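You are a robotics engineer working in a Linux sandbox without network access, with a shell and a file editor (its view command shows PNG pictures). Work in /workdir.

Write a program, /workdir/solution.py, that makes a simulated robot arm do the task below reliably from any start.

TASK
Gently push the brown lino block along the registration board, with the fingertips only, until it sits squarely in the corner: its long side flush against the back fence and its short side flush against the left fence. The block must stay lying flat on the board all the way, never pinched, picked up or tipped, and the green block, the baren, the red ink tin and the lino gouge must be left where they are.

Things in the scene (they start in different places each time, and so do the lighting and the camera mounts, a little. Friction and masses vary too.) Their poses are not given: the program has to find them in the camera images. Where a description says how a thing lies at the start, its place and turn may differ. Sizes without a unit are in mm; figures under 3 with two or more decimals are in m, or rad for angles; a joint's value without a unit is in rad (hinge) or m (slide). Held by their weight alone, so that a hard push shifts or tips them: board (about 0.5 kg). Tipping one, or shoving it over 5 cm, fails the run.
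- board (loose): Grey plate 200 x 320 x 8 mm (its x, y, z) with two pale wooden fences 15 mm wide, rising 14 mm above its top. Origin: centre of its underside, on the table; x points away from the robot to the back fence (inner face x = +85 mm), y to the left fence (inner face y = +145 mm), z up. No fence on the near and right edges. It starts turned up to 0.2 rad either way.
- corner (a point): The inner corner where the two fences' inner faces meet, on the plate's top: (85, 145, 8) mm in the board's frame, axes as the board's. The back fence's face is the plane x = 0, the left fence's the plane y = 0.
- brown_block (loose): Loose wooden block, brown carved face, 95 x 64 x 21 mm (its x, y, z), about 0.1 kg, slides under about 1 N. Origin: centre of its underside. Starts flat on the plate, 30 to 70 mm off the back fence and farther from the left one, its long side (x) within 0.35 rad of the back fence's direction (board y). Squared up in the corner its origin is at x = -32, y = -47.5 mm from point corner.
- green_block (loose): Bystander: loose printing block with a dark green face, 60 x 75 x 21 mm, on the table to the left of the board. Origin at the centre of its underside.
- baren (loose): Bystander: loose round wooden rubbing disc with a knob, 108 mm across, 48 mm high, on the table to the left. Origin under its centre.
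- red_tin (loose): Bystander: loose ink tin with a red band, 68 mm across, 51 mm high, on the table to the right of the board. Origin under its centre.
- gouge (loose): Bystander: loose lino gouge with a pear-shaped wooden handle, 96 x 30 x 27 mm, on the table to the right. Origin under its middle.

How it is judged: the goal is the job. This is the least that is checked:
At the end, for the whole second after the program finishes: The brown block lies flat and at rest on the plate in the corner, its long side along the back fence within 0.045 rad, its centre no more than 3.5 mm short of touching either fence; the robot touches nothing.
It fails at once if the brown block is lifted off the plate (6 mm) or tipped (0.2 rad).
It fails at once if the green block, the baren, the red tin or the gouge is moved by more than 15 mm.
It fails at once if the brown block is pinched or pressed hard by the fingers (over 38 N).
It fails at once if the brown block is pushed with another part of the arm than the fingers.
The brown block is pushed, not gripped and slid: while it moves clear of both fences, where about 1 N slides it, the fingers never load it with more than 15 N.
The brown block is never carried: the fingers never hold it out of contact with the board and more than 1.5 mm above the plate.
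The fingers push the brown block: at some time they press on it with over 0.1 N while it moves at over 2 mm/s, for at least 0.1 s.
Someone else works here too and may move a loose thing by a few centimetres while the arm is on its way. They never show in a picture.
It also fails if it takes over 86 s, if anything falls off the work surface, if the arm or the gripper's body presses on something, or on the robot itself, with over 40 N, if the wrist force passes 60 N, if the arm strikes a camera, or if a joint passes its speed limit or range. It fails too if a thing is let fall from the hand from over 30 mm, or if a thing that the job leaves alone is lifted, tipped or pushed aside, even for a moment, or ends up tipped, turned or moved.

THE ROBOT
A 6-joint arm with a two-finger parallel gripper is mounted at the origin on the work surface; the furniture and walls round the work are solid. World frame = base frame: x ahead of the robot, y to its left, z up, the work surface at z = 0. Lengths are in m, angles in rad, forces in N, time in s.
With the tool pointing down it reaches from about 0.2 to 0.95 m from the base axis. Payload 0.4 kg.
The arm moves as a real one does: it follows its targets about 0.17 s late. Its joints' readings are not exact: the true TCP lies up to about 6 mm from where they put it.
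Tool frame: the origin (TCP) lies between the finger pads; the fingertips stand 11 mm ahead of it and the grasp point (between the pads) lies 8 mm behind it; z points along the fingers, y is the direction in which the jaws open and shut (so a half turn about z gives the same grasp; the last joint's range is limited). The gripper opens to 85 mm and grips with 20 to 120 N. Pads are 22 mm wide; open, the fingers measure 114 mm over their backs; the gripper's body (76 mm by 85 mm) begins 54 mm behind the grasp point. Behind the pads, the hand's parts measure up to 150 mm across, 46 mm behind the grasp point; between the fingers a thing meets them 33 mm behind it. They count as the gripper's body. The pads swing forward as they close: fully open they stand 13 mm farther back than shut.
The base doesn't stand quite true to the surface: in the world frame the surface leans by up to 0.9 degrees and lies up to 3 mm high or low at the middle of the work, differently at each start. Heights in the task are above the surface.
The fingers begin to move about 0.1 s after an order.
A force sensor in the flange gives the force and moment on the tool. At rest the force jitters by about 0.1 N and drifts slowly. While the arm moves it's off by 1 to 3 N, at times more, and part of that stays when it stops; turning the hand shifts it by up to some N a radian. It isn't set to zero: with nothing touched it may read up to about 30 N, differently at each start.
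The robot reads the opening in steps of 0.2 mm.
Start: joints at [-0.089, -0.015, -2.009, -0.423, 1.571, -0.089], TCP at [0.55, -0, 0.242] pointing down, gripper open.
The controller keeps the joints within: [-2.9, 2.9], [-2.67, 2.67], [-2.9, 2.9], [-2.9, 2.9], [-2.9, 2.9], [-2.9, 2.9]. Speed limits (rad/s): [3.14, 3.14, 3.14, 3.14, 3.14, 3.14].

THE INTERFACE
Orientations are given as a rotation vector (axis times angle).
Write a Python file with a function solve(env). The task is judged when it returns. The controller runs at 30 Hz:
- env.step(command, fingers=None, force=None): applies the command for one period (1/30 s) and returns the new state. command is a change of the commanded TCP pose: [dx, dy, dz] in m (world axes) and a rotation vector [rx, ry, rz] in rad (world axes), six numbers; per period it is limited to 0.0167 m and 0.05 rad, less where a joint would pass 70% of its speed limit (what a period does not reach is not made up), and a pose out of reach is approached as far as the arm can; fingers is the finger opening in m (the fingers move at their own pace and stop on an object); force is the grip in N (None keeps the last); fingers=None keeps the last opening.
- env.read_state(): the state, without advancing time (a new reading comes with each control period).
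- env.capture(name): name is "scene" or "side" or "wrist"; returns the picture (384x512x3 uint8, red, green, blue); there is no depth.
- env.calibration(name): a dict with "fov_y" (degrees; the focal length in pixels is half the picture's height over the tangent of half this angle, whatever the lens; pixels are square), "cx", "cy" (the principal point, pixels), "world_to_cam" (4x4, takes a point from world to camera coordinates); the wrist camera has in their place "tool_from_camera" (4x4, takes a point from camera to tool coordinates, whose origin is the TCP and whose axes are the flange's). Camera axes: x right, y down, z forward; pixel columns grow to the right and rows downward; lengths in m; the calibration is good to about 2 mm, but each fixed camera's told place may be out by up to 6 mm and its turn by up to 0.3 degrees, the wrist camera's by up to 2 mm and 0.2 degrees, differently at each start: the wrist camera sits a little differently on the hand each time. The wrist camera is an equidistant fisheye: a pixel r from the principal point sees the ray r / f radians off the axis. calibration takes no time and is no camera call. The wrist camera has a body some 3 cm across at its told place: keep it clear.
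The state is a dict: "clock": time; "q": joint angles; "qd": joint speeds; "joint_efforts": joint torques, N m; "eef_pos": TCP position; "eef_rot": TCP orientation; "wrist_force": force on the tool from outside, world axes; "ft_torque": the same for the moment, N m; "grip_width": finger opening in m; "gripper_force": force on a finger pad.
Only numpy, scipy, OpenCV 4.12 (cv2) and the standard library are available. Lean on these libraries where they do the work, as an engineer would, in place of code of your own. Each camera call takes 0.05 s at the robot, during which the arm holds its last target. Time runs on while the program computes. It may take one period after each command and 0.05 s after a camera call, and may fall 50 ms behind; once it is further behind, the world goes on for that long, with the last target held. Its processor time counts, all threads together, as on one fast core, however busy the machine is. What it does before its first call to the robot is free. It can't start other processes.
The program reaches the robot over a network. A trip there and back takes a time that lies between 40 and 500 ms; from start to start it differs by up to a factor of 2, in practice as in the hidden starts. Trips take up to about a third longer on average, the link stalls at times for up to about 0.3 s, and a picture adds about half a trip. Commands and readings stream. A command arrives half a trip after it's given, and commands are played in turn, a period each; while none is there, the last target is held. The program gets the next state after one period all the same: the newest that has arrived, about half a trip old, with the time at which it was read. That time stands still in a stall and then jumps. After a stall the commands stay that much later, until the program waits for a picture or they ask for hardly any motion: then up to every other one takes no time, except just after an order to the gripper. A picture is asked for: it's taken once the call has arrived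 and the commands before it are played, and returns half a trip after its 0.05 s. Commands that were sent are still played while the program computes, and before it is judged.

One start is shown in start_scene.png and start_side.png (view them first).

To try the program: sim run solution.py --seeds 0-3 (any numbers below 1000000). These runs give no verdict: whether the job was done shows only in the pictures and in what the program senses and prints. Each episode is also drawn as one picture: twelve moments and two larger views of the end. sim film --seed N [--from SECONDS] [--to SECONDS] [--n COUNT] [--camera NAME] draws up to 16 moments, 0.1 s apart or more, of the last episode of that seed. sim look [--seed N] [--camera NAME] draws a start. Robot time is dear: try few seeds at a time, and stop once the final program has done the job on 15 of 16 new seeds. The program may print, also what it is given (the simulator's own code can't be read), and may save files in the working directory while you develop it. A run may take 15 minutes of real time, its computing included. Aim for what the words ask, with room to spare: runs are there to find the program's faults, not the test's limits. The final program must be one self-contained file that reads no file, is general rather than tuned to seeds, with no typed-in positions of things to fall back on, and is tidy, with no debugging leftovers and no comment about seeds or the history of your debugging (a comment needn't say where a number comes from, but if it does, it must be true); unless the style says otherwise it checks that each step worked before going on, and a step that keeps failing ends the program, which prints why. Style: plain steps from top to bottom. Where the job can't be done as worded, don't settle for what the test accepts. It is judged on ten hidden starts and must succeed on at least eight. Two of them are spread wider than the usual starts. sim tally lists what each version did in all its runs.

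View /workdir/start_scene.png

View /workdir/start_side.png

```bash
cd /workdir; ls -la; sim --help; sim run --help; sim look --help; sim film --help; nproc; python3 -V
```

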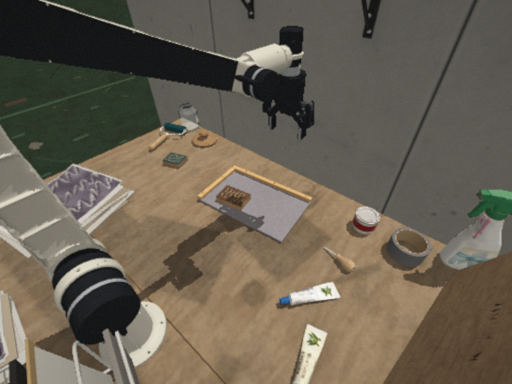

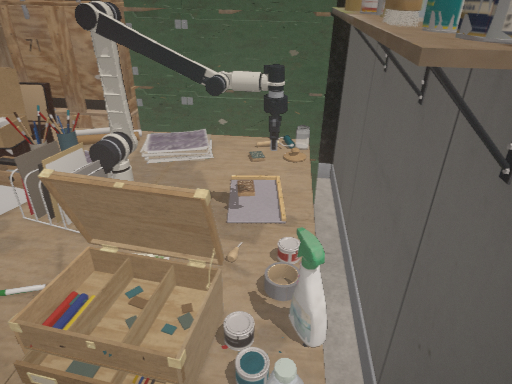

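```text
total 596
drwxr-xr-x  3 agent agent   4096 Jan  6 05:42 .
drwxr-xr-x 23 root  root    4096 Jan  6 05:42 ..
drwxr-xr-x  2 agent agent   4096 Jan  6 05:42 pics
-rw-r--r--  1 agent agent 300844 Jan  1  1970 start_scene.png
-rw-r--r--  1 agent agent 291063 Jan  1  1970 start_side.png
usage: sim [-h] {run,look,film,tally} ...

positional arguments:
  {run,look,film,tally}

options:
  -h, --help            show this help message and exit
usage: sim run [-h] [--seeds SEEDS] [--film] program

positional arguments:
  program

options:
  -h, --help     show this help message and exit
  --seeds SEEDS
  --film
usage: sim look [-h] [--seed SEED] [--camera CAMERA]

options:
  -h, --help       show this help message and exit
  --seed SEED
  --camera CAMERA
usage: sim film [-h] [--seed SEED] [--from START] [--to STOP] [--n N]
                [--camera CAMERA]

options:
  -h, --help       show this help message and exit
  --seed SEED
  --from START
  --to STOP
  --n N
  --camera CAMERA
4
Python 3.13.15
```

```bash
cd /workdir; mkdir -p dev data; cat > dev/probe.py <<'E'
import numpy as np, cv2, pickle, time
def solve(env):
    s=env.read_state(); print(s)
    out={'s':s}
    for n in ('scene','side','wrist'):
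        out[n]=env.capture(n); out['c'+n]=env.calibration(n); print(n,out['c'+n]); print(env.read_state()['clock'])
    tag=int(time.time()*1000)
    pickle.dump(out,open(f'/workdir/data/p{tag}.pkl','wb'))
    for n in ('scene','side','wrist'):
        cv2.imwrite(f'/workdir/data/p{tag}_{n}.png',cv2.resize(out[n][:,:,::-1],None,fx=2,fy=2,interpolation=cv2.INTER_CUBIC))
E
sim run dev/probe.py --seeds 0; ls data pics
```

```text
seed 0: ran (2.52 s, 0.09 s of it while the program computed)
  peaks (forces smoothed over 0.04 s; joint_speed as a share of its limit): {'wrist_N': 0.02, 'joint_speed': 0.0}
  printed:
    {'clock': 0.0, 'q': array([-0.08749423, -0.01507084, -2.00878236, -0.4188468 ,  1.5735676 ,
           -0.08921362]), 'qd': array([ 0.00078976, -0.00105991, -0.00190534, -0.00067349, -0.00146325,
           -0.00033651]), 'joint_efforts': array([ -0.07210847, -16.73732738,  16.31868373,  -2.90467748,
            -0.03232979,   0.02036283]), 'eef_pos': array([0.54921739, 0.00156574, 0.241594  ]), 'eef_rot': array([-3.13846637e+00, -2.68928213e-03,  5.97563300e-03]), 'wrist_force': array([ 3.07710939,  5.62326598, -9.40041103]), 'ft_torque': array([ 0.10280561, -0.08037349, -0.01296904]), 'gripper_force': 0.0, 'grip_width': 0.0854}
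    scene {'fov_y': 70.93989751945318, 'cx': 258.8743237391071, 'cy': 191.20288370464831, 'world_to_cam': array([[ 0.61313264, -0.78932023, -0.03227908, -0.27307053],
           [-0.54653261, -0.39432608, -0.73878891,  0.31555181],
           [ 0.57041255,  0.47061717, -0.67316343,  0.57754193],
           [ 0.        ,  0.        ,  0.        ,  1.        ]])}
    0.25
    side {'fov_y': 56.474791811955086, 'cx': 258.23143212393705, 'cy': 188.4486731905019, 'world_to_cam': array([[ 0.99877514,  0.04511119, -0.02032709, -0.50278692],
           [ 0.00316266, -0.46818384, -0.88362543,  0.0587509 ],
           [-0.04937821,  0.88247882, -0.46775305,  1.31510102],
           [ 0.        ,  0.        ,  0.        ,  1.        ]])}
    0.65
    wrist {'fov_y': 65.70646984690485, 'cx': 250.57724034790928, 'cy': 191.00821366090108, 'tool_from_camera': array([[-5.06951695e-04, -9.49052619e-01, -3.15117231e-01,
             8.17469320e-02],
           [ 9.99999567e-01, -2.35017433e-04, -9.00958553e-04,
            -6.26647415e-03],
           [ 7.80999031e-04, -3.15117551e-01,  9.49052327e-01,
            -1.30207139e-01],
           [ 0.00000000e+00,  0.00000000e+00,  0.00000000e+00,
             1.00000000e+00]])}
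    1.0083
1 run
data:
p1799214199176.pkl
p1799214199176_scene.png
p1799214199176_side.png
p1799214199176_wrist.png

pics:
```

```bash
cd /workdir; ls pics; cp data/*_wrist.png /tmp/w.png; cp data/*_scene.png /tmp/s.png; cp data/*_side.png /tmp/d.png
```

View /tmp/w.png

View /tmp/s.png

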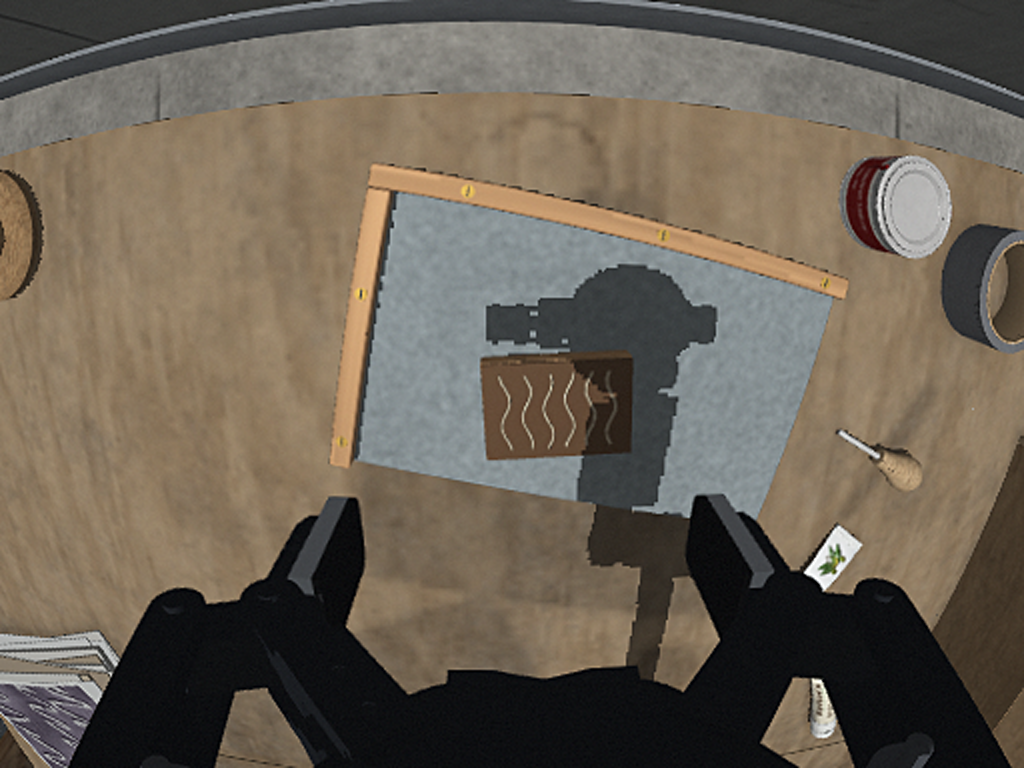

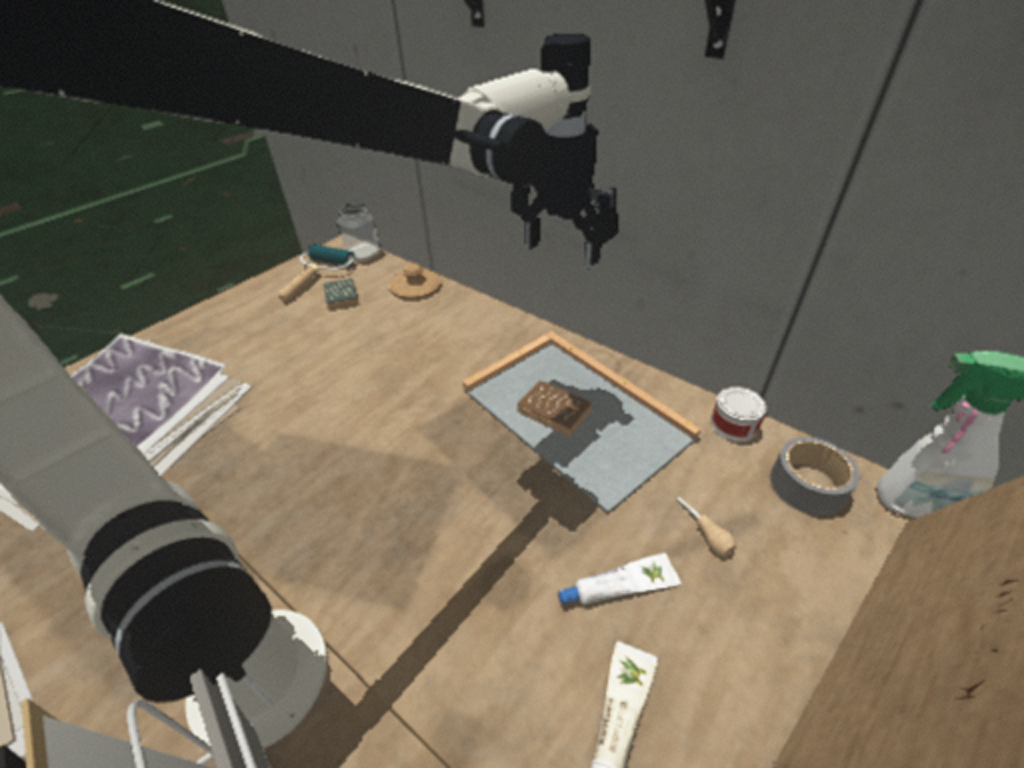

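```bash
cd /workdir; for s in 1 2 3 4 5 6 7 8 9 10 11 12; do sim look --seed $s --camera wrist; done; ls pics
```

```text
picture: /workdir/pics/look_1.png
picture: /workdir/pics/look_2.png
picture: /workdir/pics/look_3.png
picture: /workdir/pics/look_4.png
picture: /workdir/pics/look_5.png
picture: /workdir/pics/look_6.png
picture: /workdir/pics/look_7.png
picture: /workdir/pics/look_8.png
picture: /workdir/pics/look_9.png
picture: /workdir/pics/look_10.png
picture: /workdir/pics/look_11.png
picture: /workdir/pics/look_12.png
look_1.png
look_10.png
look_11.png
look_12.png
look_2.png
look_3.png
look_4.png
look_5.png
look_6.png
look_7.png
look_8.png
look_9.png
```

```bash
cd /workdir; cat > dev/mont.py <<'E'
import sys,cv2,numpy as np
out,cols=sys.argv[1],int(sys.argv[2])
ims=[cv2.imread(f) for f in sys.argv[3:]]
h,w=ims[0].shape[:2]; ims=[cv2.resize(i,(w,h)) for i in ims]
while len(ims)%cols: ims.append(np.zeros_like(ims[0]))
cv2.imwrite(out,np.vstack([np.hstack(ims[i:i+cols]) for i in range(0,len(ims),cols)])); print(h,w)
E
python3 dev/mont.py /tmp/m.png 3 pics/look_{1..12}.png
```

View /tmp/m.png

```text
384 512
```

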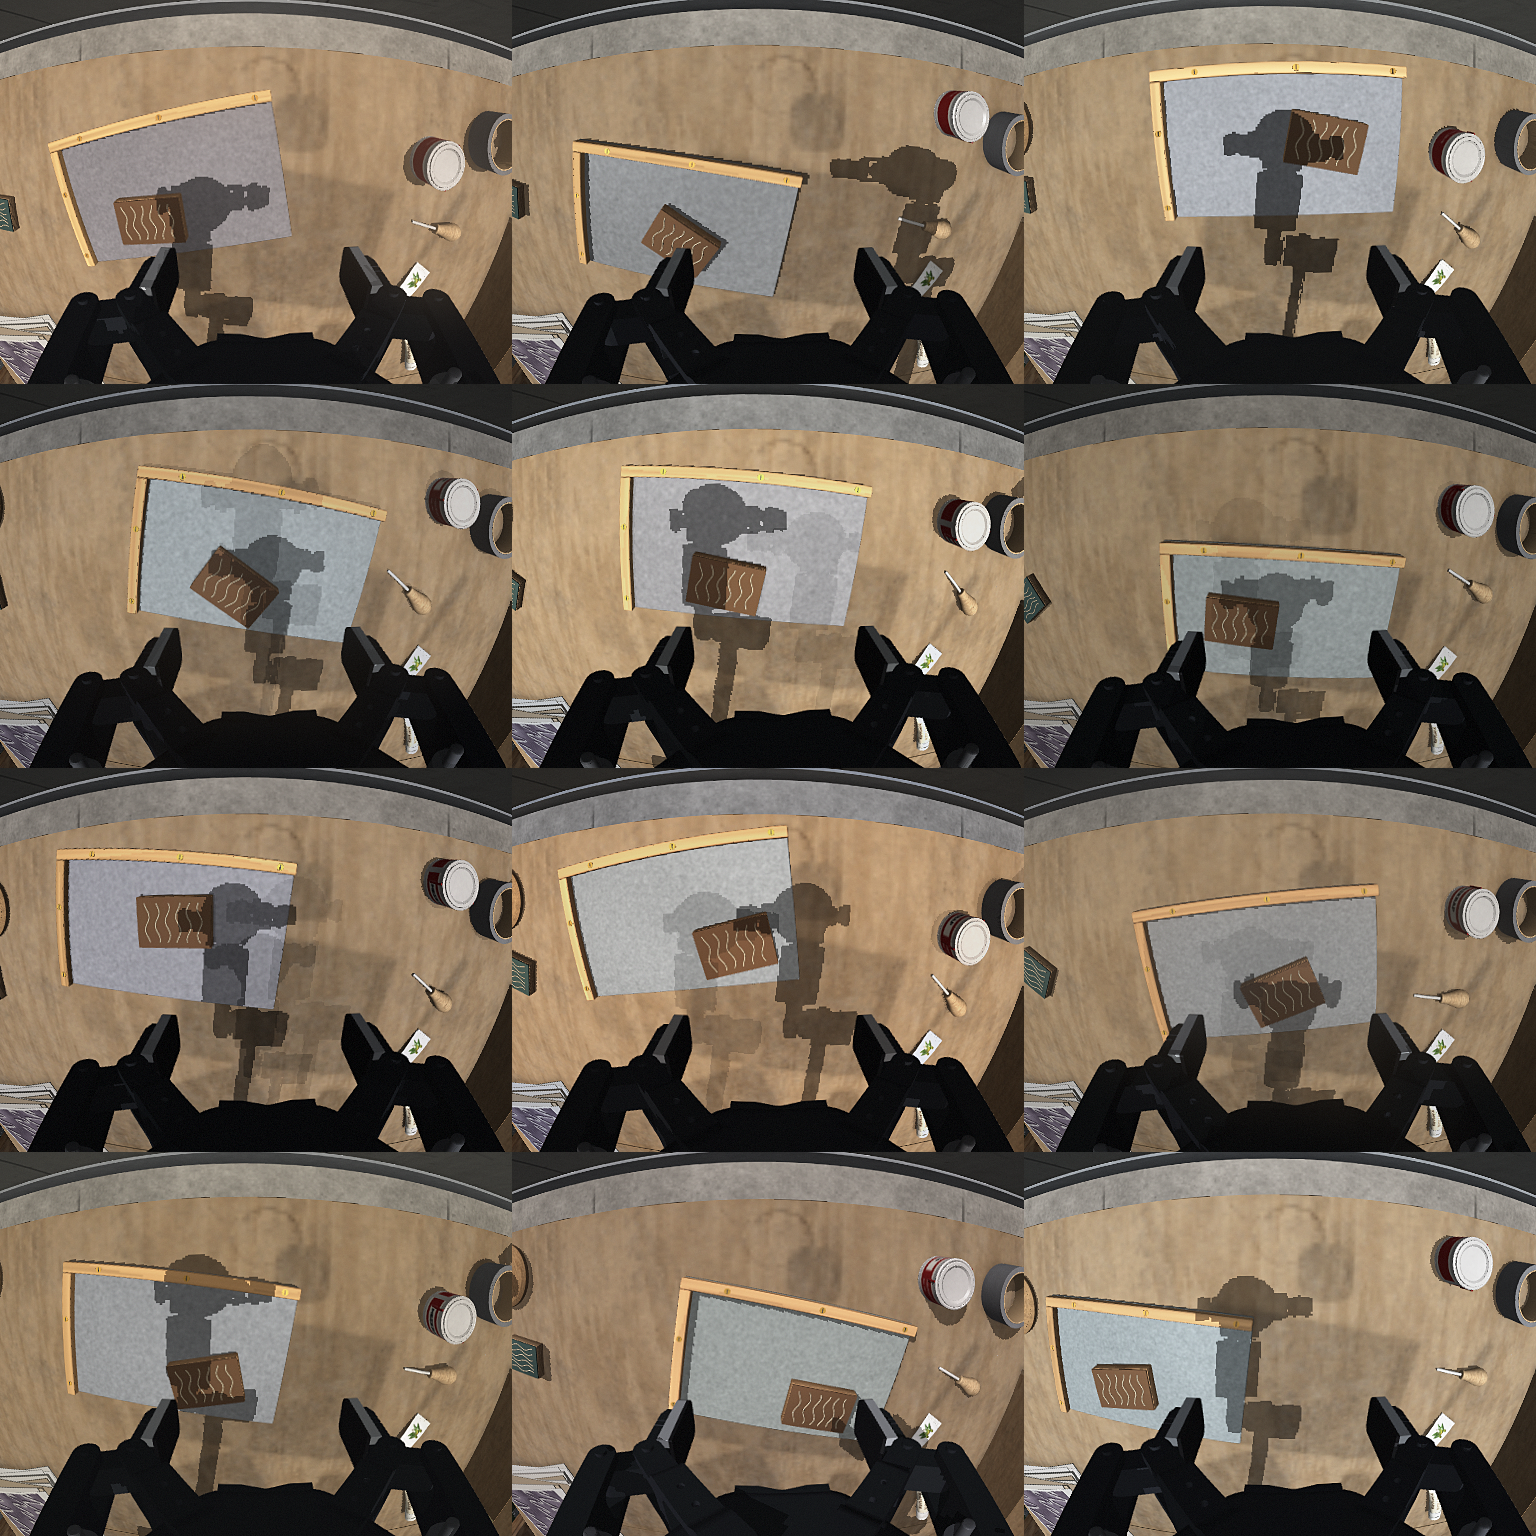

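```bash
cd /workdir; cat > /tmp/a.py <<'E'
import cv2,numpy as np
ims=[]
for i in range(1,13):
    im=cv2.imread(f'pics/look_{i}.png').astype(np.float32)
    c=(im[...,2]-im[...,0])/(im[...,2]+im[...,0]+8)
    ims.append(cv2.applyColorMap(np.clip((c+0.15)/0.7*255,0,255).astype(np.uint8),cv2.COLORMAP_TURBO))
cv2.imwrite('/tmp/m.png',np.vstack([np.hstack(ims[i:i+3]) for i in range(0,12,3)]))
a=cv2.imread('pics/look_4.png')[70:270,110:400]; b=cv2.imread('pics/look_10.png')[90:290,40:330]
cv2.imwrite('/tmp/z.png',cv2.resize(np.vstack([a,b]),None,fx=4,fy=4,interpolation=cv2.INTER_NEAREST))
E
python3 /tmp/a.py
```

View /tmp/m.png

View /tmp/z.png

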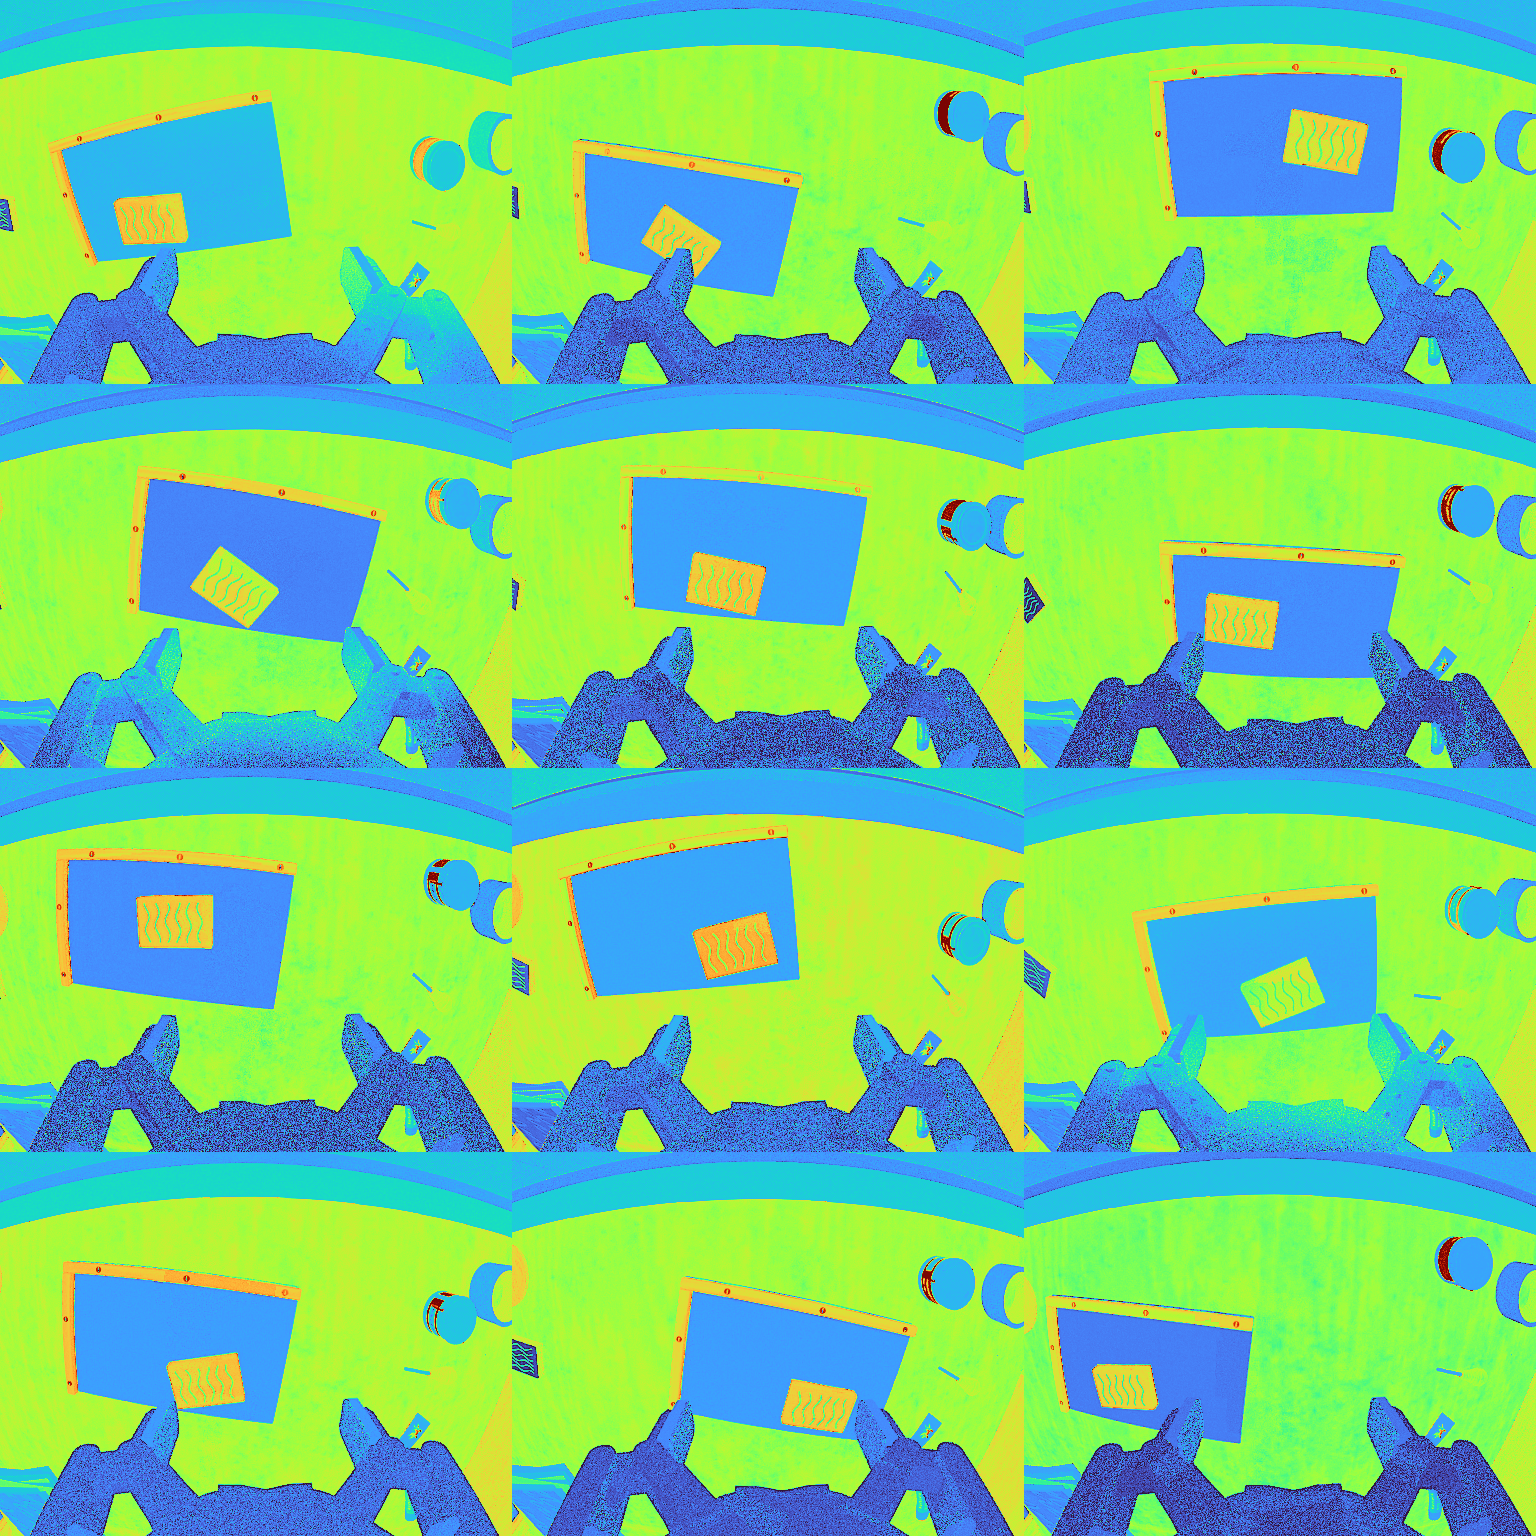

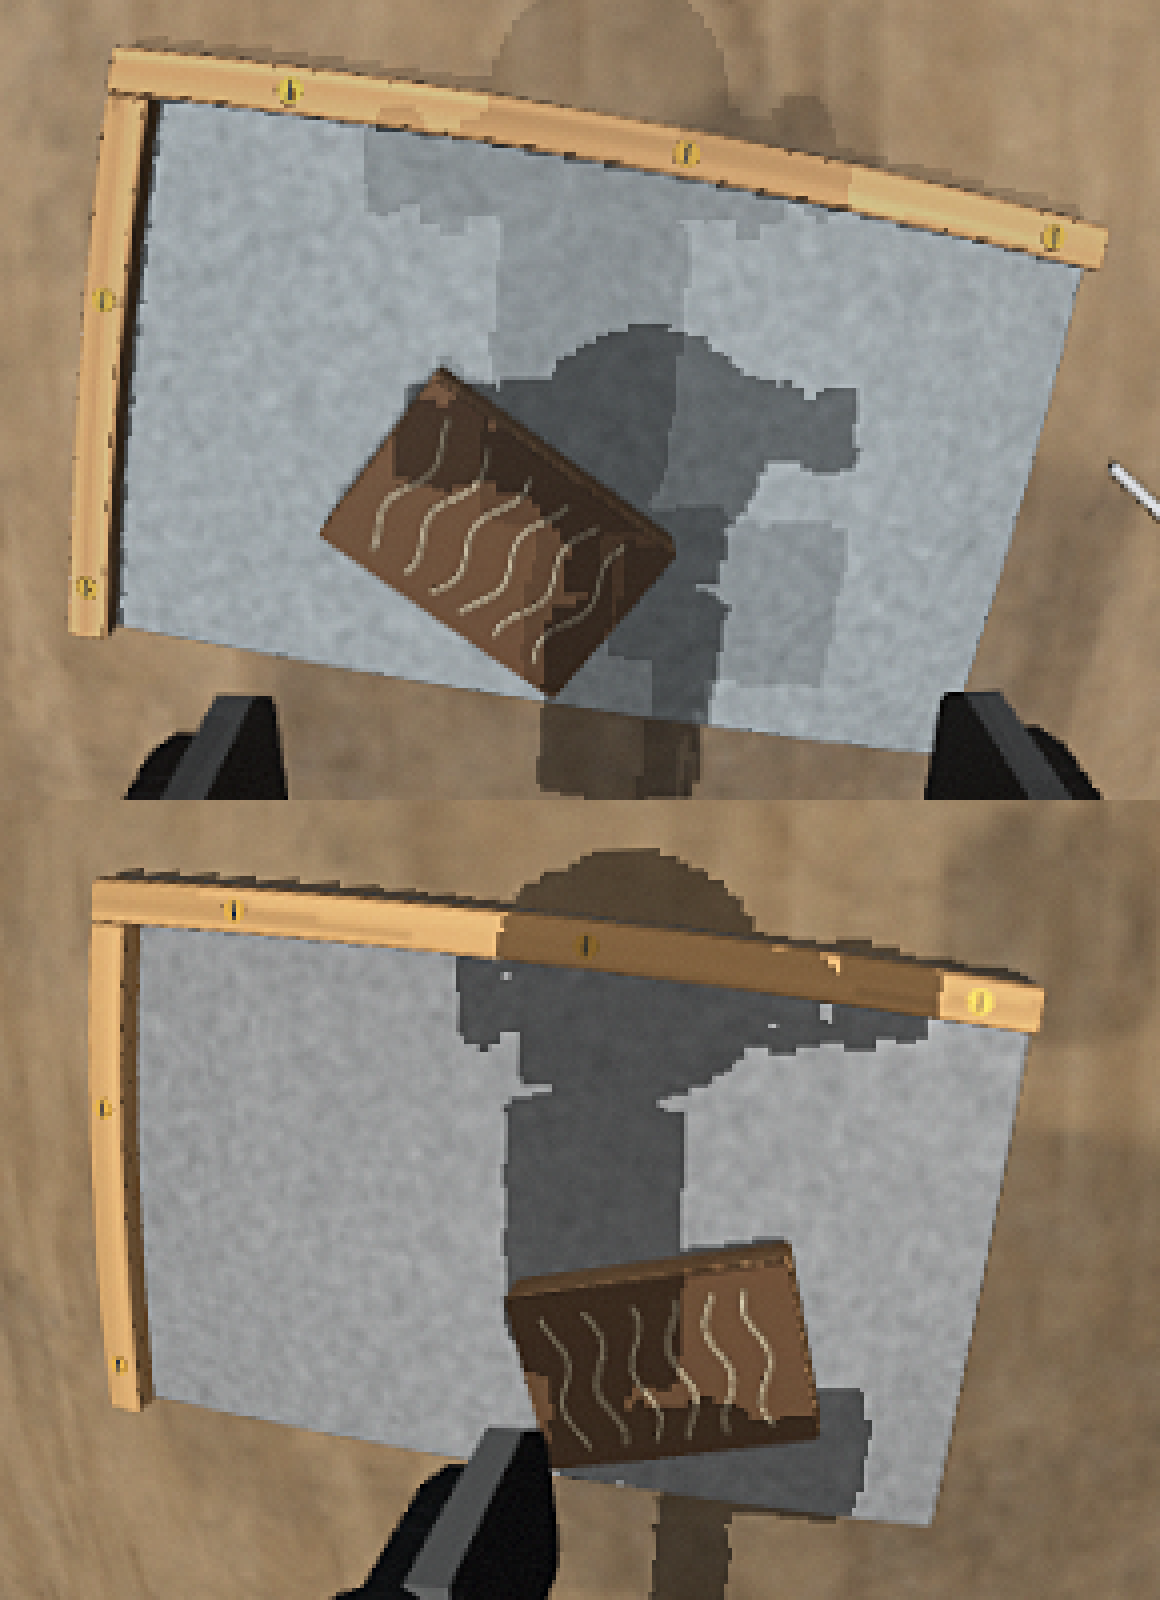

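```bash
cd /workdir; cat > solution.py <<'E'
"""Push the brown lino block into the corner of the registration board.

The wrist camera finds the board and the block by their outlines against the grey plate.
Two fingertips, side by side on one face of the block, then push it straight and square.
The board slides under a few newtons, so each stroke is as long as the gap just measured.

"Board frame" means: origin at the corner, x to the back fence, y to the left fence, z up.
Poses are 4x4 matrices; lengths are in m.
"""
from dataclasses import dataclass

import cv2
import numpy as np
from scipy.optimize import least_squares
from scipy.spatial.transform import Rotation

# The things
PLATE_HALF = np.array([0.185, 0.305]) / 2   # the part of the plate inside the fences
PLATE_THICKNESS = 0.008
FENCE_HEIGHT = 0.014
BLOCK_HALF = np.array([0.064, 0.095]) / 2   # along the board's x and y when squared up
BLOCK_HEIGHT = 0.021
BACK, LEFT = 0, 1                           # each fence, as the board axis that points to it
FENCE_NAMES = ("back", "left")

# The robot
PERIOD = 1 / 30
FINGER_FRONT = 0.011                        # from the TCP to the edge of the pads that pushes
OPENINGS = (0.050, 0.022)                   # for the block's long side and for its short side

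# The pushing
SURVEY_HEIGHT = 0.17                        # TCP above the plate, with all the board in view
HOVER_HEIGHT = 0.036                        # fingertips above the plate, clear of the block
PUSH_HEIGHT = 0.008                         # fingertips above the plate while pushing
STANDOFF = 0.012                            # the fingers come down this far behind the block
LANE = 0.004                                # gap to the back fence while sliding along it
LAST_STRETCH = 0.012                        # a long stroke stops this short for another look
SEATING = 0.0004                            # the last stroke goes this much beyond the gap
FLUSH = 0.0012                              # largest gap that counts as flush
SQUARE = 0.015                              # largest turn that counts as square, rad
TRAVEL_SPEED, PUSH_SPEED, CREEP_SPEED = 0.20, 0.04, 0.012
TURN_SPEED = 1.2                            # rad/s
FORCE_LIMIT = 9.0                           # N of change in the wrist force that stops a move
LAST_PUSH_START = 68.0                      # s; a later push might not end in time


class StepFailed(Exception):
    """A step did not work; the message says why."""


# ---------------------------------------------------------------- geometry

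def pose(position=(0, 0, 0), rotvec=(0, 0, 0)):
    matrix = np.eye(4)
    matrix[:3, :3] = cv2.Rodrigues(np.array(rotvec, float))[0]
    matrix[:3, 3] = position
    return matrix


def flat_pose(x, y, turn):
    return pose((x, y, 0), (0, 0, turn))


def apply(matrix, points):
    return points @ matrix[:3, :3].T + matrix[:3, 3]


def difference(start, end):
    """The shift and the rotation vector, in world axes, that lead from one pose to another."""
    turn = Rotation.from_matrix(end[:3, :3] @ start[:3, :3].T).as_rotvec()
    return np.concatenate([end[:3, 3] - start[:3, 3], turn])


POINTING_DOWN = pose(rotvec=(np.pi, 0, 0))


@dataclass
class Layout:
    """The board's position and rotation vector, then the block's x, y and turn on the board."""
    values: np.ndarray

    @property
    def board(self):
        return pose(self.values[:3], self.values[3:6])

    @property
    def block(self):
        return self.board @ flat_pose(*self.values[6:])

    @property
    def gaps(self):
        """How far the block's centre has still to go to the back and to the left fence."""
        return -self.values[6:8] - BLOCK_HALF

    @property
    def turn(self):
        return self.values[8]

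    def __str__(self):
        back, left = 1000 * self.gaps
        return f"gaps {back:.1f} mm back, {left:.1f} mm left, turn {self.turn:.3f} rad"


# ---------------------------------------------------------------- seeing

class View:
    """A wrist picture as a map of warmth (red over blue), in which shadows all but vanish:
    the plate is low, and the block, the fences and the table are high."""

    def __init__(self, picture, calibration, tool, opening):
        red, _, blue = cv2.split(picture.astype(np.float32))
        self.warmth = (red - blue) / (red + blue + 8)
        self.focal = picture.shape[0] / 2 / np.tan(np.radians(calibration["fov_y"]) / 2)
        self.centre = np.array([calibration["cx"], calibration["cy"]])
        self.mount = np.array(calibration["tool_from_camera"])
        self.camera = tool @ self.mount
        self.to_camera = np.linalg.inv(self.camera)
        self.opening = opening

    def pixels(self, points):
        rays = apply(self.to_camera, points)
        off_axis = np.linalg.norm(rays[..., :2], axis=-1, keepdims=True) + 1e-12
        angle = np.arctan2(off_axis, rays[..., 2:])
        return self.centre + self.focal * angle * rays[..., :2] / off_axis

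    def sample(self, pixels):
        return cv2.remap(self.warmth, pixels.astype(np.float32), None, cv2.INTER_LINEAR,
                         borderMode=cv2.BORDER_REPLICATE)

    def sees(self, points):
        """Which points lie in the picture and not behind a wedge that covers the hand."""
        pixels = self.pixels(points)
        framed = ((pixels > 4) & (pixels < np.array(self.warmth.shape[::-1]) - 5)).all(axis=-1)
        eye = self.mount[:3, 3]
        rays = apply(self.mount @ self.to_camera, points) - eye
        behind = eye[0] + rays[..., 0] < FINGER_FRONT / 2
        at_fingers = eye + rays * (FINGER_FRONT - eye[0]) / np.minimum(rays[..., :1], -1e-6)
        up_the_finger = fingertip(self.opening) + 0.008 - at_fingers[..., 2]
        half_width = self.opening / 2 + 0.02 + 0.5 * up_the_finger
        return framed & ~(behind & (up_the_finger > 0) & (abs(at_fingers[..., 1]) < half_width))


def top_view(view, frame, low, high, cell):
    """The warmth over a rectangle of a frame's xy plane, where it is seen, and the cells' xy."""
    x, y = np.meshgrid(*(np.arange(a, b, cell) for a, b in zip(low, high)), indexing="ij")
    points = apply(frame, np.dstack([x, y, np.zeros_like(x)]))
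    return view.sample(view.pixels(points)), view.sees(points), np.dstack([x, y])


def find_rectangle(evidence, places, half, turns):
    """The x, y and turn of the rectangle best lined with positive and ringed with negative."""
    cell, band = places[1, 0, 0] - places[0, 0, 0], 0.012
    reach = int((np.hypot(*half) + band) / cell)
    x, y = np.mgrid[-reach:reach + 1, -reach:reach + 1] * cell
    best_score, best = -np.inf, None
    for turn in turns:
        cos, sin = np.cos(turn), np.sin(turn)
        depth = np.minimum(half[0] - abs(cos * x + sin * y), half[1] - abs(cos * y - sin * x))
        template = np.clip(depth / cell, -1, 1) * np.clip((band - abs(depth)) / cell, 0, 1)
        scores = cv2.filter2D(evidence.astype(np.float32), -1, template.astype(np.float32),
                              borderType=cv2.BORDER_CONSTANT)
        _, score, _, (column, row) = cv2.minMaxLoc(scores)
        if score > best_score:
            best_score, best = score, (*places[row, column], turn)
    return best


def find_board(view):
    """The rough pose of the board, searched for over the table below the camera."""
    below = view.camera[:2, 3]
    level = pose((0, 0, PLATE_THICKNESS))
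    warmth, seen, places = top_view(view, level, below - (0.4, 0.45), below + (0.2, 0.45), 0.004)
    greyness = np.clip((np.median(warmth[seen]) - warmth) / 0.1 - 1, -1, 1)
    middle = find_rectangle(greyness * seen, places, PLATE_HALF, np.arange(-0.5, 0.51, 0.04))
    return level @ flat_pose(*middle) @ flat_pose(*PLATE_HALF, 0)


def find_layout(view):
    """The rough layout, from a view of the whole board."""
    board = find_board(view)
    level = board @ pose((0, 0, FENCE_HEIGHT))
    warmth, seen, places = top_view(view, level, 0.004 - 2 * PLATE_HALF, (-0.004, -0.004), 0.002)
    brownness = np.clip((warmth - np.median(warmth)) / 0.1 - 1, -1, 1)
    block = find_rectangle(brownness * seen, places, BLOCK_HALF, np.arange(-1.2, 1.21, 0.06))
    return Layout(np.concatenate([difference(np.eye(4), board), block]))


def outline(half, eye, heights):
    """Points along a rectangle's sides +x, +y, -x, -y: positions, outward normals, side numbers.
    heights gives each side's edge height for an eye on its inner and on its outer side."""
    points, normals, sides = [], [], []
    for side, normal in enumerate(np.array([(1, 0, 0), (0, 1, 0), (-1, 0, 0), (0, -1, 0)])):
        out, along = half[side % 2], half[1 - side % 2] - 0.005
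        height = heights[side][int(eye @ normal > out)]
        for step in np.linspace(-along, along, 40):
            points.append(out * normal + (-step * normal[1], step * normal[0], height))
            normals.append(normal)
            sides.append(side)
    return np.array(points), np.array(normals), np.array(sides)


class Outlines:
    """The lines where grey meets brown, as seen from one place. Sides 0 to 3 are the plate's
    (the back and the left fence, the near and the right edge), 4 to 7 the block's."""

    def __init__(self, layout, eye):
        middle = flat_pose(*-PLATE_HALF, 0)
        plate = outline(PLATE_HALF, apply(np.linalg.inv(layout.board @ middle), eye),
                        2 * [(0, FENCE_HEIGHT)] + 2 * [(0, -PLATE_THICKNESS)])
        block = outline(BLOCK_HALF, apply(np.linalg.inv(layout.block), eye),
                        4 * [(BLOCK_HEIGHT, 0)])
        self.on_board, self.board_to_brown = apply(middle, plate[0]), plate[1]
        self.on_block, self.block_to_brown = block[0], -block[1]
        self.sides = np.concatenate([plate[2], block[2] + 4])

    def points(self, layout, into_brown=0.0):
        return np.vstack([apply(layout.board, self.on_board + into_brown * self.board_to_brown),
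                          apply(layout.block, self.on_block + into_brown * self.block_to_brown)])


def find_edges(view, pixels, normals, reach):
    """The strongest step from grey to brown within reach pixels of each pixel along its normal,
    and whether it is a clear one."""
    offsets = np.arange(-reach - 3, reach + 3.1, 0.5)
    profiles = view.sample(pixels[:, None] + offsets[:, None] * normals[:, None])
    kernel = np.array([[-0.1, -0.15, -0.25, -0.3, -0.2, 0, 0.2, 0.3, 0.25, 0.15, 0.1]])
    steps = cv2.filter2D(profiles, -1, kernel)
    rows, peak = np.arange(len(pixels)), 6 + steps[:, 6:-6].argmax(axis=1)
    before, top, after = (steps[rows, peak + i] for i in (-1, 0, 1))
    offset = offsets[peak] + 0.25 * (after - before) / np.maximum(2 * top - before - after, 1e-6)
    rise = profiles[rows, peak + 6] - profiles[rows, peak - 6]
    clear = (top > 0.1) & (rise > 0.1) & (top >= np.maximum(before, after))
    return pixels + np.where(clear, offset, 0)[:, None] * normals, clear


def fit_layout(view, guess, level_doubt):
    """Fit the outlines to the picture. level_doubt scales how freely the board's height and lean
    may change. Returns the layout and, for each side, how many of its points the picture confirms."""
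    doubt = np.array([0.01, 0.01, 0.001, 0.003, 0.003, 0.05, 0.02, 0.02, 0.3])
    doubt[2:5] *= level_doubt
    layout = guess
    for reach in (16, 6, 3):
        outlines = Outlines(layout, view.camera[:3, 3])
        points = outlines.points(layout)
        pixels = view.pixels(points)
        tangents = np.gradient(pixels.reshape(8, -1, 2), axis=1).reshape(-1, 2)
        normals = tangents[:, ::-1] * (1, -1)
        to_brown = view.pixels(outlines.points(layout, 0.001)) - pixels
        normals *= np.sign((normals * to_brown).sum(axis=1, keepdims=True))
        normals /= np.linalg.norm(normals, axis=1, keepdims=True)
        edges, used = find_edges(view, pixels, normals, reach)
        used &= view.sees(points)

        def misses(values):
            return ((view.pixels(outlines.points(Layout(values))) - edges) * normals).sum(axis=1)

        def residuals(values):
            return np.concatenate([misses(values)[used], (values - guess.values) / doubt])

        layout = Layout(least_squares(residuals, layout.values, x_scale=doubt, loss="cauchy",
                                      f_scale=reach / 4, ftol=1e-4, max_nfev=15).x)
    confirmed = used & (abs(misses(layout.values)) < 1.2)
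    return layout, np.bincount(outlines.sides[confirmed], minlength=8)


# ---------------------------------------------------------------- moving

def fingertip(opening):
    """How far the fingertips stand ahead of the TCP: they swing back as they open."""
    return 0.011 - 0.013 * (opening / 0.085) ** 2


class Robot:
    def __init__(self, env):
        self.env = env
        self.calibration = env.calibration("wrist")
        self.state = env.read_state()
        self.opening = self.state["grip_width"]
        self.target = self.tool
        self.finger_front = FINGER_FRONT    # as this camera sees it; measured while pushing

    @property
    def tool(self):
        return pose(self.state["eef_pos"], self.state["eef_rot"])

    def step(self, command=(0,) * 6):
        self.state = self.env.step(np.array(command, float), fingers=self.opening)

    def move(self, goal, speed, guarded=False):
        """Go straight to a pose with a soft start and stop; if guarded, give way to a hard contact."""
        start, change = self.target, difference(self.target, goal)
        duration = max(np.linalg.norm(change[:3]) / speed, np.linalg.norm(change[3:]) / TURN_SPEED)
        shares = np.convolve(np.ones(int(duration / PERIOD) + 1), np.hanning(12)[1:-1])
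        force = np.array(self.state["wrist_force"])
        for share in shares / shares.sum():
            self.step(share * change)
            self.target = pose(rotvec=share * change[3:]) @ self.target
            self.target[:3, 3] = start[:3, 3] + share * change[:3]
            start = self.target
            if guarded and np.linalg.norm(self.state["wrist_force"] - force) > FORCE_LIMIT:
                raise StepFailed("the fingers met something hard")

    def look(self):
        """Take a wrist picture with the arm at rest."""
        for _ in range(5):
            for _ in range(10):
                self.step()
            picture = self.env.capture("wrist")
            self.state = self.env.read_state()
            arrived = np.linalg.norm(self.tool[:3, 3] - self.target[:3, 3]) < 0.004
            if arrived and np.abs(self.state["qd"]).max() < 0.012:
                return View(picture, self.calibration, self.tool, self.state["grip_width"])
        raise StepFailed("the arm did not come to rest at its target")


# ---------------------------------------------------------------- the steps

def survey(robot, board):
    """Look down on the whole board and find the layout afresh."""
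    for _ in range(3):
        above = board @ pose((-PLATE_HALF[0] - 0.05, -PLATE_HALF[1], SURVEY_HEIGHT))
        robot.move(above @ POINTING_DOWN, TRAVEL_SPEED)
        view = robot.look()
        layout, support = fit_layout(view, find_layout(view), level_doubt=5)
        print("survey", robot.state["clock"], layout, support, layout.values.round(4))
        if (support[:4] >= 10).all() and (support[6:] >= 10).all():
            return layout
        board = find_board(view)
    raise StepFailed("the board and the block were not found")


def track(robot, layout):
    """Look again from close by, where the layout is expected to be nearly as given."""
    layout, support = fit_layout(robot.look(), layout, level_doubt=1)
    print("track", robot.state["clock"], layout, support, layout.values.round(4))
    if support[:4].sum() < 20 or min(support[4] + support[6], support[5] + support[7]) < 15:
        raise StepFailed("the block or the board is not where it was expected")
    return layout


def behind(robot, layout, fence, standoff, height):
    """The tool pose with the fingertips square to the face that is pushed towards a fence."""
    back = BLOCK_HALF[fence] + robot.finger_front + standoff
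    facing = layout.block @ flat_pose(0, 0, fence * np.pi / 2)
    return facing @ pose((-back, 0, height + fingertip(OPENINGS[fence]))) @ POINTING_DOWN


def push(robot, layout, fence, gap):
    robot.opening = OPENINGS[fence]
    robot.move(behind(robot, layout, fence, STANDOFF, HOVER_HEIGHT), TRAVEL_SPEED)
    layout = track(robot, layout)
    robot.move(behind(robot, layout, fence, STANDOFF, HOVER_HEIGHT), TRAVEL_SPEED)
    robot.move(behind(robot, layout, fence, STANDOFF, PUSH_HEIGHT), PUSH_SPEED, guarded=True)
    robot.move(behind(robot, layout, fence, 0.003, PUSH_HEIGHT), PUSH_SPEED, guarded=True)
    for stroke in range(4):
        far = layout.gaps[fence] > LAST_STRETCH + 0.008
        wanted = Layout(layout.values.copy())
        wanted.values[6 + fence] = -BLOCK_HALF[fence] - (LAST_STRETCH if far else gap - SEATING)
        wanted.values[8] = 0
        if stroke == 0:
            goal = behind(robot, wanted, fence, 0, PUSH_HEIGHT)
        else:
            goal = pose(layout.board[:3, fence] * (layout.gaps - wanted.gaps)[fence]) @ robot.target
        robot.move(goal, PUSH_SPEED if far else CREEP_SPEED, guarded=True)
        layout = track(robot, wanted)
        seen = np.linalg.inv(robot.tool) @ layout.block
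        print("  front", seen[:3, 3].round(4) - (BLOCK_HALF[fence], 0, 0), (1000*difference(robot.target, robot.tool)).round(2))
        if far:
            robot.finger_front = seen[0, 3] - BLOCK_HALF[fence]
        if layout.gaps[fence] < gap + FLUSH / 2:
            break
    robot.move(robot.target @ pose((-0.006, 0, 0)), PUSH_SPEED)
    robot.move(robot.target @ pose((0, 0, PUSH_HEIGHT - HOVER_HEIGHT - 0.01)), TRAVEL_SPEED / 2)
    return layout


def solve(env):
    robot = Robot(env)
    layout = survey(robot, find_board(robot.look()))
    layout = push(robot, layout, BACK, LANE)
    layout = push(robot, layout, LEFT, 0)
    layout = push(robot, layout, BACK, 0)
    layout = survey(robot, layout.board)
E
cat > dev/rec.py <<'E'

# ---- recorder (development only)
import pickle as _pk, time as _t
_solve=solve
class _Env:
    def __init__(s,e): s.e=e; s.log=[]; s.pics=[]
    def step(s,c,fingers=None,force=None):
        r=s.e.step(c,fingers=fingers,force=force); s.log.append((np.array(c),r)); return r
    def capture(s,n):
        p=s.e.capture(n); s.pics.append((p,s.e.read_state(),len(s.log))); return p
    def __getattr__(s,k): return getattr(s.e,k)
_fits=[]
_fit=fit_layout
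def fit_layout(view,guess,*a,**k):
    r=_fit(view,guess,*a,**k); _fits.append((len(_E.pics)-1,guess.values.copy(),a,k,r[0].values.copy())); return r
def solve(env):
    global _E
    _E=e=_Env(env); _fits.clear()
    try: _solve(e)
    finally:
        f=f'/workdir/data/r{int(_t.time()*1000)}.pkl'; print('saved',f)
        _pk.dump(dict(log=e.log,pics=e.pics,cal=env.calibration('wrist'),fits=_fits),open(f,'wb'))
E
cat > dev/draw.py <<'E'
import sys; sys.path.insert(0,'/workdir')
from solution import *
def draw(pic,view,layout,s=2):
    im=cv2.resize(pic[:,:,::-1],None,fx=s,fy=s,interpolation=cv2.INTER_CUBIC)
    o=Outlines(layout,view.camera[:3,3]); P=o.points(layout)
    for p,v in zip(view.pixels(P),view.sees(P)):
        cv2.circle(im,tuple(int(round(((c+.5)*s-.5)*16)) for c in p),16,(0,255,0) if v else (0,0,255),-1,cv2.LINE_AA,4)
    return im
E
cat > /tmp/t.py <<'E'
import sys,glob,pickle,time; sys.path.insert(0,'/workdir/dev')
from draw import *
d=pickle.load(open(glob.glob('data/p*.pkl')[0],'rb')); s=d['s']
ims=[]
for i in range(12):
    pic=d['wrist'] if i==0 else cv2.imread(f'pics/look_{i}.png')[:,:,::-1]
    v=View(pic,d['cwrist'],pose(s['eef_pos'],s['eef_rot']),0.085)
    t=time.process_time(); g=find_layout(v); t1=time.process_time(); l,sup=fit_layout(v,g,5); print(l,sup,l.values.round(3),(l.values-g.values).round(3),round(t1-t,2),round(time.process_time()-t1,2))
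    ims.append(draw(pic,v,l,1))
cv2.imwrite('/tmp/m.png',np.vstack([np.hstack(ims[i:i+3]) for i in range(0,12,3)]))
E
OMP_NUM_THREADS=1 python3 /tmp/t.py
```

View /tmp/m.png

```text
gaps 81.3 mm back, 80.3 mm left, turn 0.257 rad [40 40  8 31 40 40 40 40] [ 0.632  0.076  0.001 -0.002  0.015 -0.201 -0.113 -0.128  0.257] [-0.003  0.002 -0.007 -0.002  0.015  0.019 -0.     0.001 -0.043] 0.12 0.02
gaps 91.9 mm back, 70.8 mm left, turn -0.094 rad [39 40  4 40 40 40  5 40] [ 0.571  0.284  0.004  0.017  0.015  0.173 -0.124 -0.118 -0.094] [ 0.     0.    -0.004  0.017  0.015 -0.007 -0.005  0.001 -0.034] 0.12 0.02
gaps 82.9 mm back, 91.1 mm left, turn 1.105 rad [39 40  4 17 27  0  0 40] [ 0.57   0.262  0.005  0.004  0.002 -0.174 -0.115 -0.139  1.105] [ 0.004  0.003 -0.003  0.004  0.002  0.006 -0.014  0.     0.025] 0.12 0.03
gaps 51.3 mm back, 153.4 mm left, turn -0.191 rad [40 40 40 40 40 40 40 40] [ 0.654  0.15   0.004  0.01  -0.009  0.023 -0.083 -0.201 -0.191] [-0.003 -0.002 -0.004  0.01  -0.009  0.003  0.002  0.002 -0.011] 0.12 0.02
gaps 90.2 mm back, 84.2 mm left, turn -0.477 rad [38 40 12 32 40 40 34 34] [ 0.637  0.139 -0.003 -0.025  0.027 -0.172 -0.122 -0.132 -0.477] [-0.001  0.004 -0.011 -0.025  0.027  0.008 -0.001 -0.003  0.003] 0.12 0.02
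gaps 99.6 mm back, 85.9 mm left, turn -0.126 rad [38 40 29 39 40 40 40 40] [ 0.642  0.178  0.001  0.004 -0.003 -0.096 -0.132 -0.133 -0.126] [-0.001  0.002 -0.007  0.004 -0.003  0.004 -0.005 -0.    -0.006] 0.12 0.02
gaps 57.9 mm back, 48.2 mm left, turn -0.071 rad [38 22  0 18 40 21  0 12] [ 0.541  0.145  0.005 -0.019  0.003 -0.053 -0.09  -0.096 -0.071] [ 0.004  0.001 -0.003 -0.019  0.003  0.007 -0.013 -0.001 -0.011] 0.12 0.03
gaps 40.6 mm back, 116.1 mm left, turn 0.095 rad [39 40 36 40 40 40 40 40] [ 0.653  0.258  0.008  0.032  0.004 -0.119 -0.073 -0.164  0.095] [ 0.002 -0.002 -0.     0.032  0.004 -0.019  0.     0.001  0.035] 0.11 0.02
gaps 95.6 mm back, 179.3 mm left, turn 0.137 rad [40 40 40 40 40 40 40 40] [ 0.631  0.282  0.003  0.02   0.011  0.105 -0.128 -0.227  0.137] [-0.001 -0.    -0.005  0.02   0.011  0.005 -0.003  0.     0.017] 0.12 0.02
gaps 86.5 mm back, 126.1 mm left, turn 0.314 rad [39 28  0 35 40 16  4 40] [ 0.563  0.183  0.002  0.004  0.011  0.106 -0.118 -0.174  0.314] [-0.001  0.    -0.006  0.004  0.011  0.006 -0.005 -0.001  0.014] 0.12 0.03
gaps 95.3 mm back, 154.9 mm left, turn 0.293 rad [39 40 10 29 40 20  0 39] [ 0.613  0.249  0.01   0.044  0.001 -0.154 -0.127 -0.202  0.293] [ 0.004 -0.002  0.002  0.044  0.001 -0.014 -0.01  -0.001 -0.007] 0.12 0.02
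gaps 97.7 mm back, 150.0 mm left, turn -0.019 rad [39 32  0 19 38 11  0  0] [ 0.58   0.098  0.     0.003 -0.    -0.196 -0.13  -0.198 -0.019] [ 0.002 -0.001 -0.008  0.003 -0.    -0.016 -0.011 -0.007 -0.019] 0.12 0.03
```

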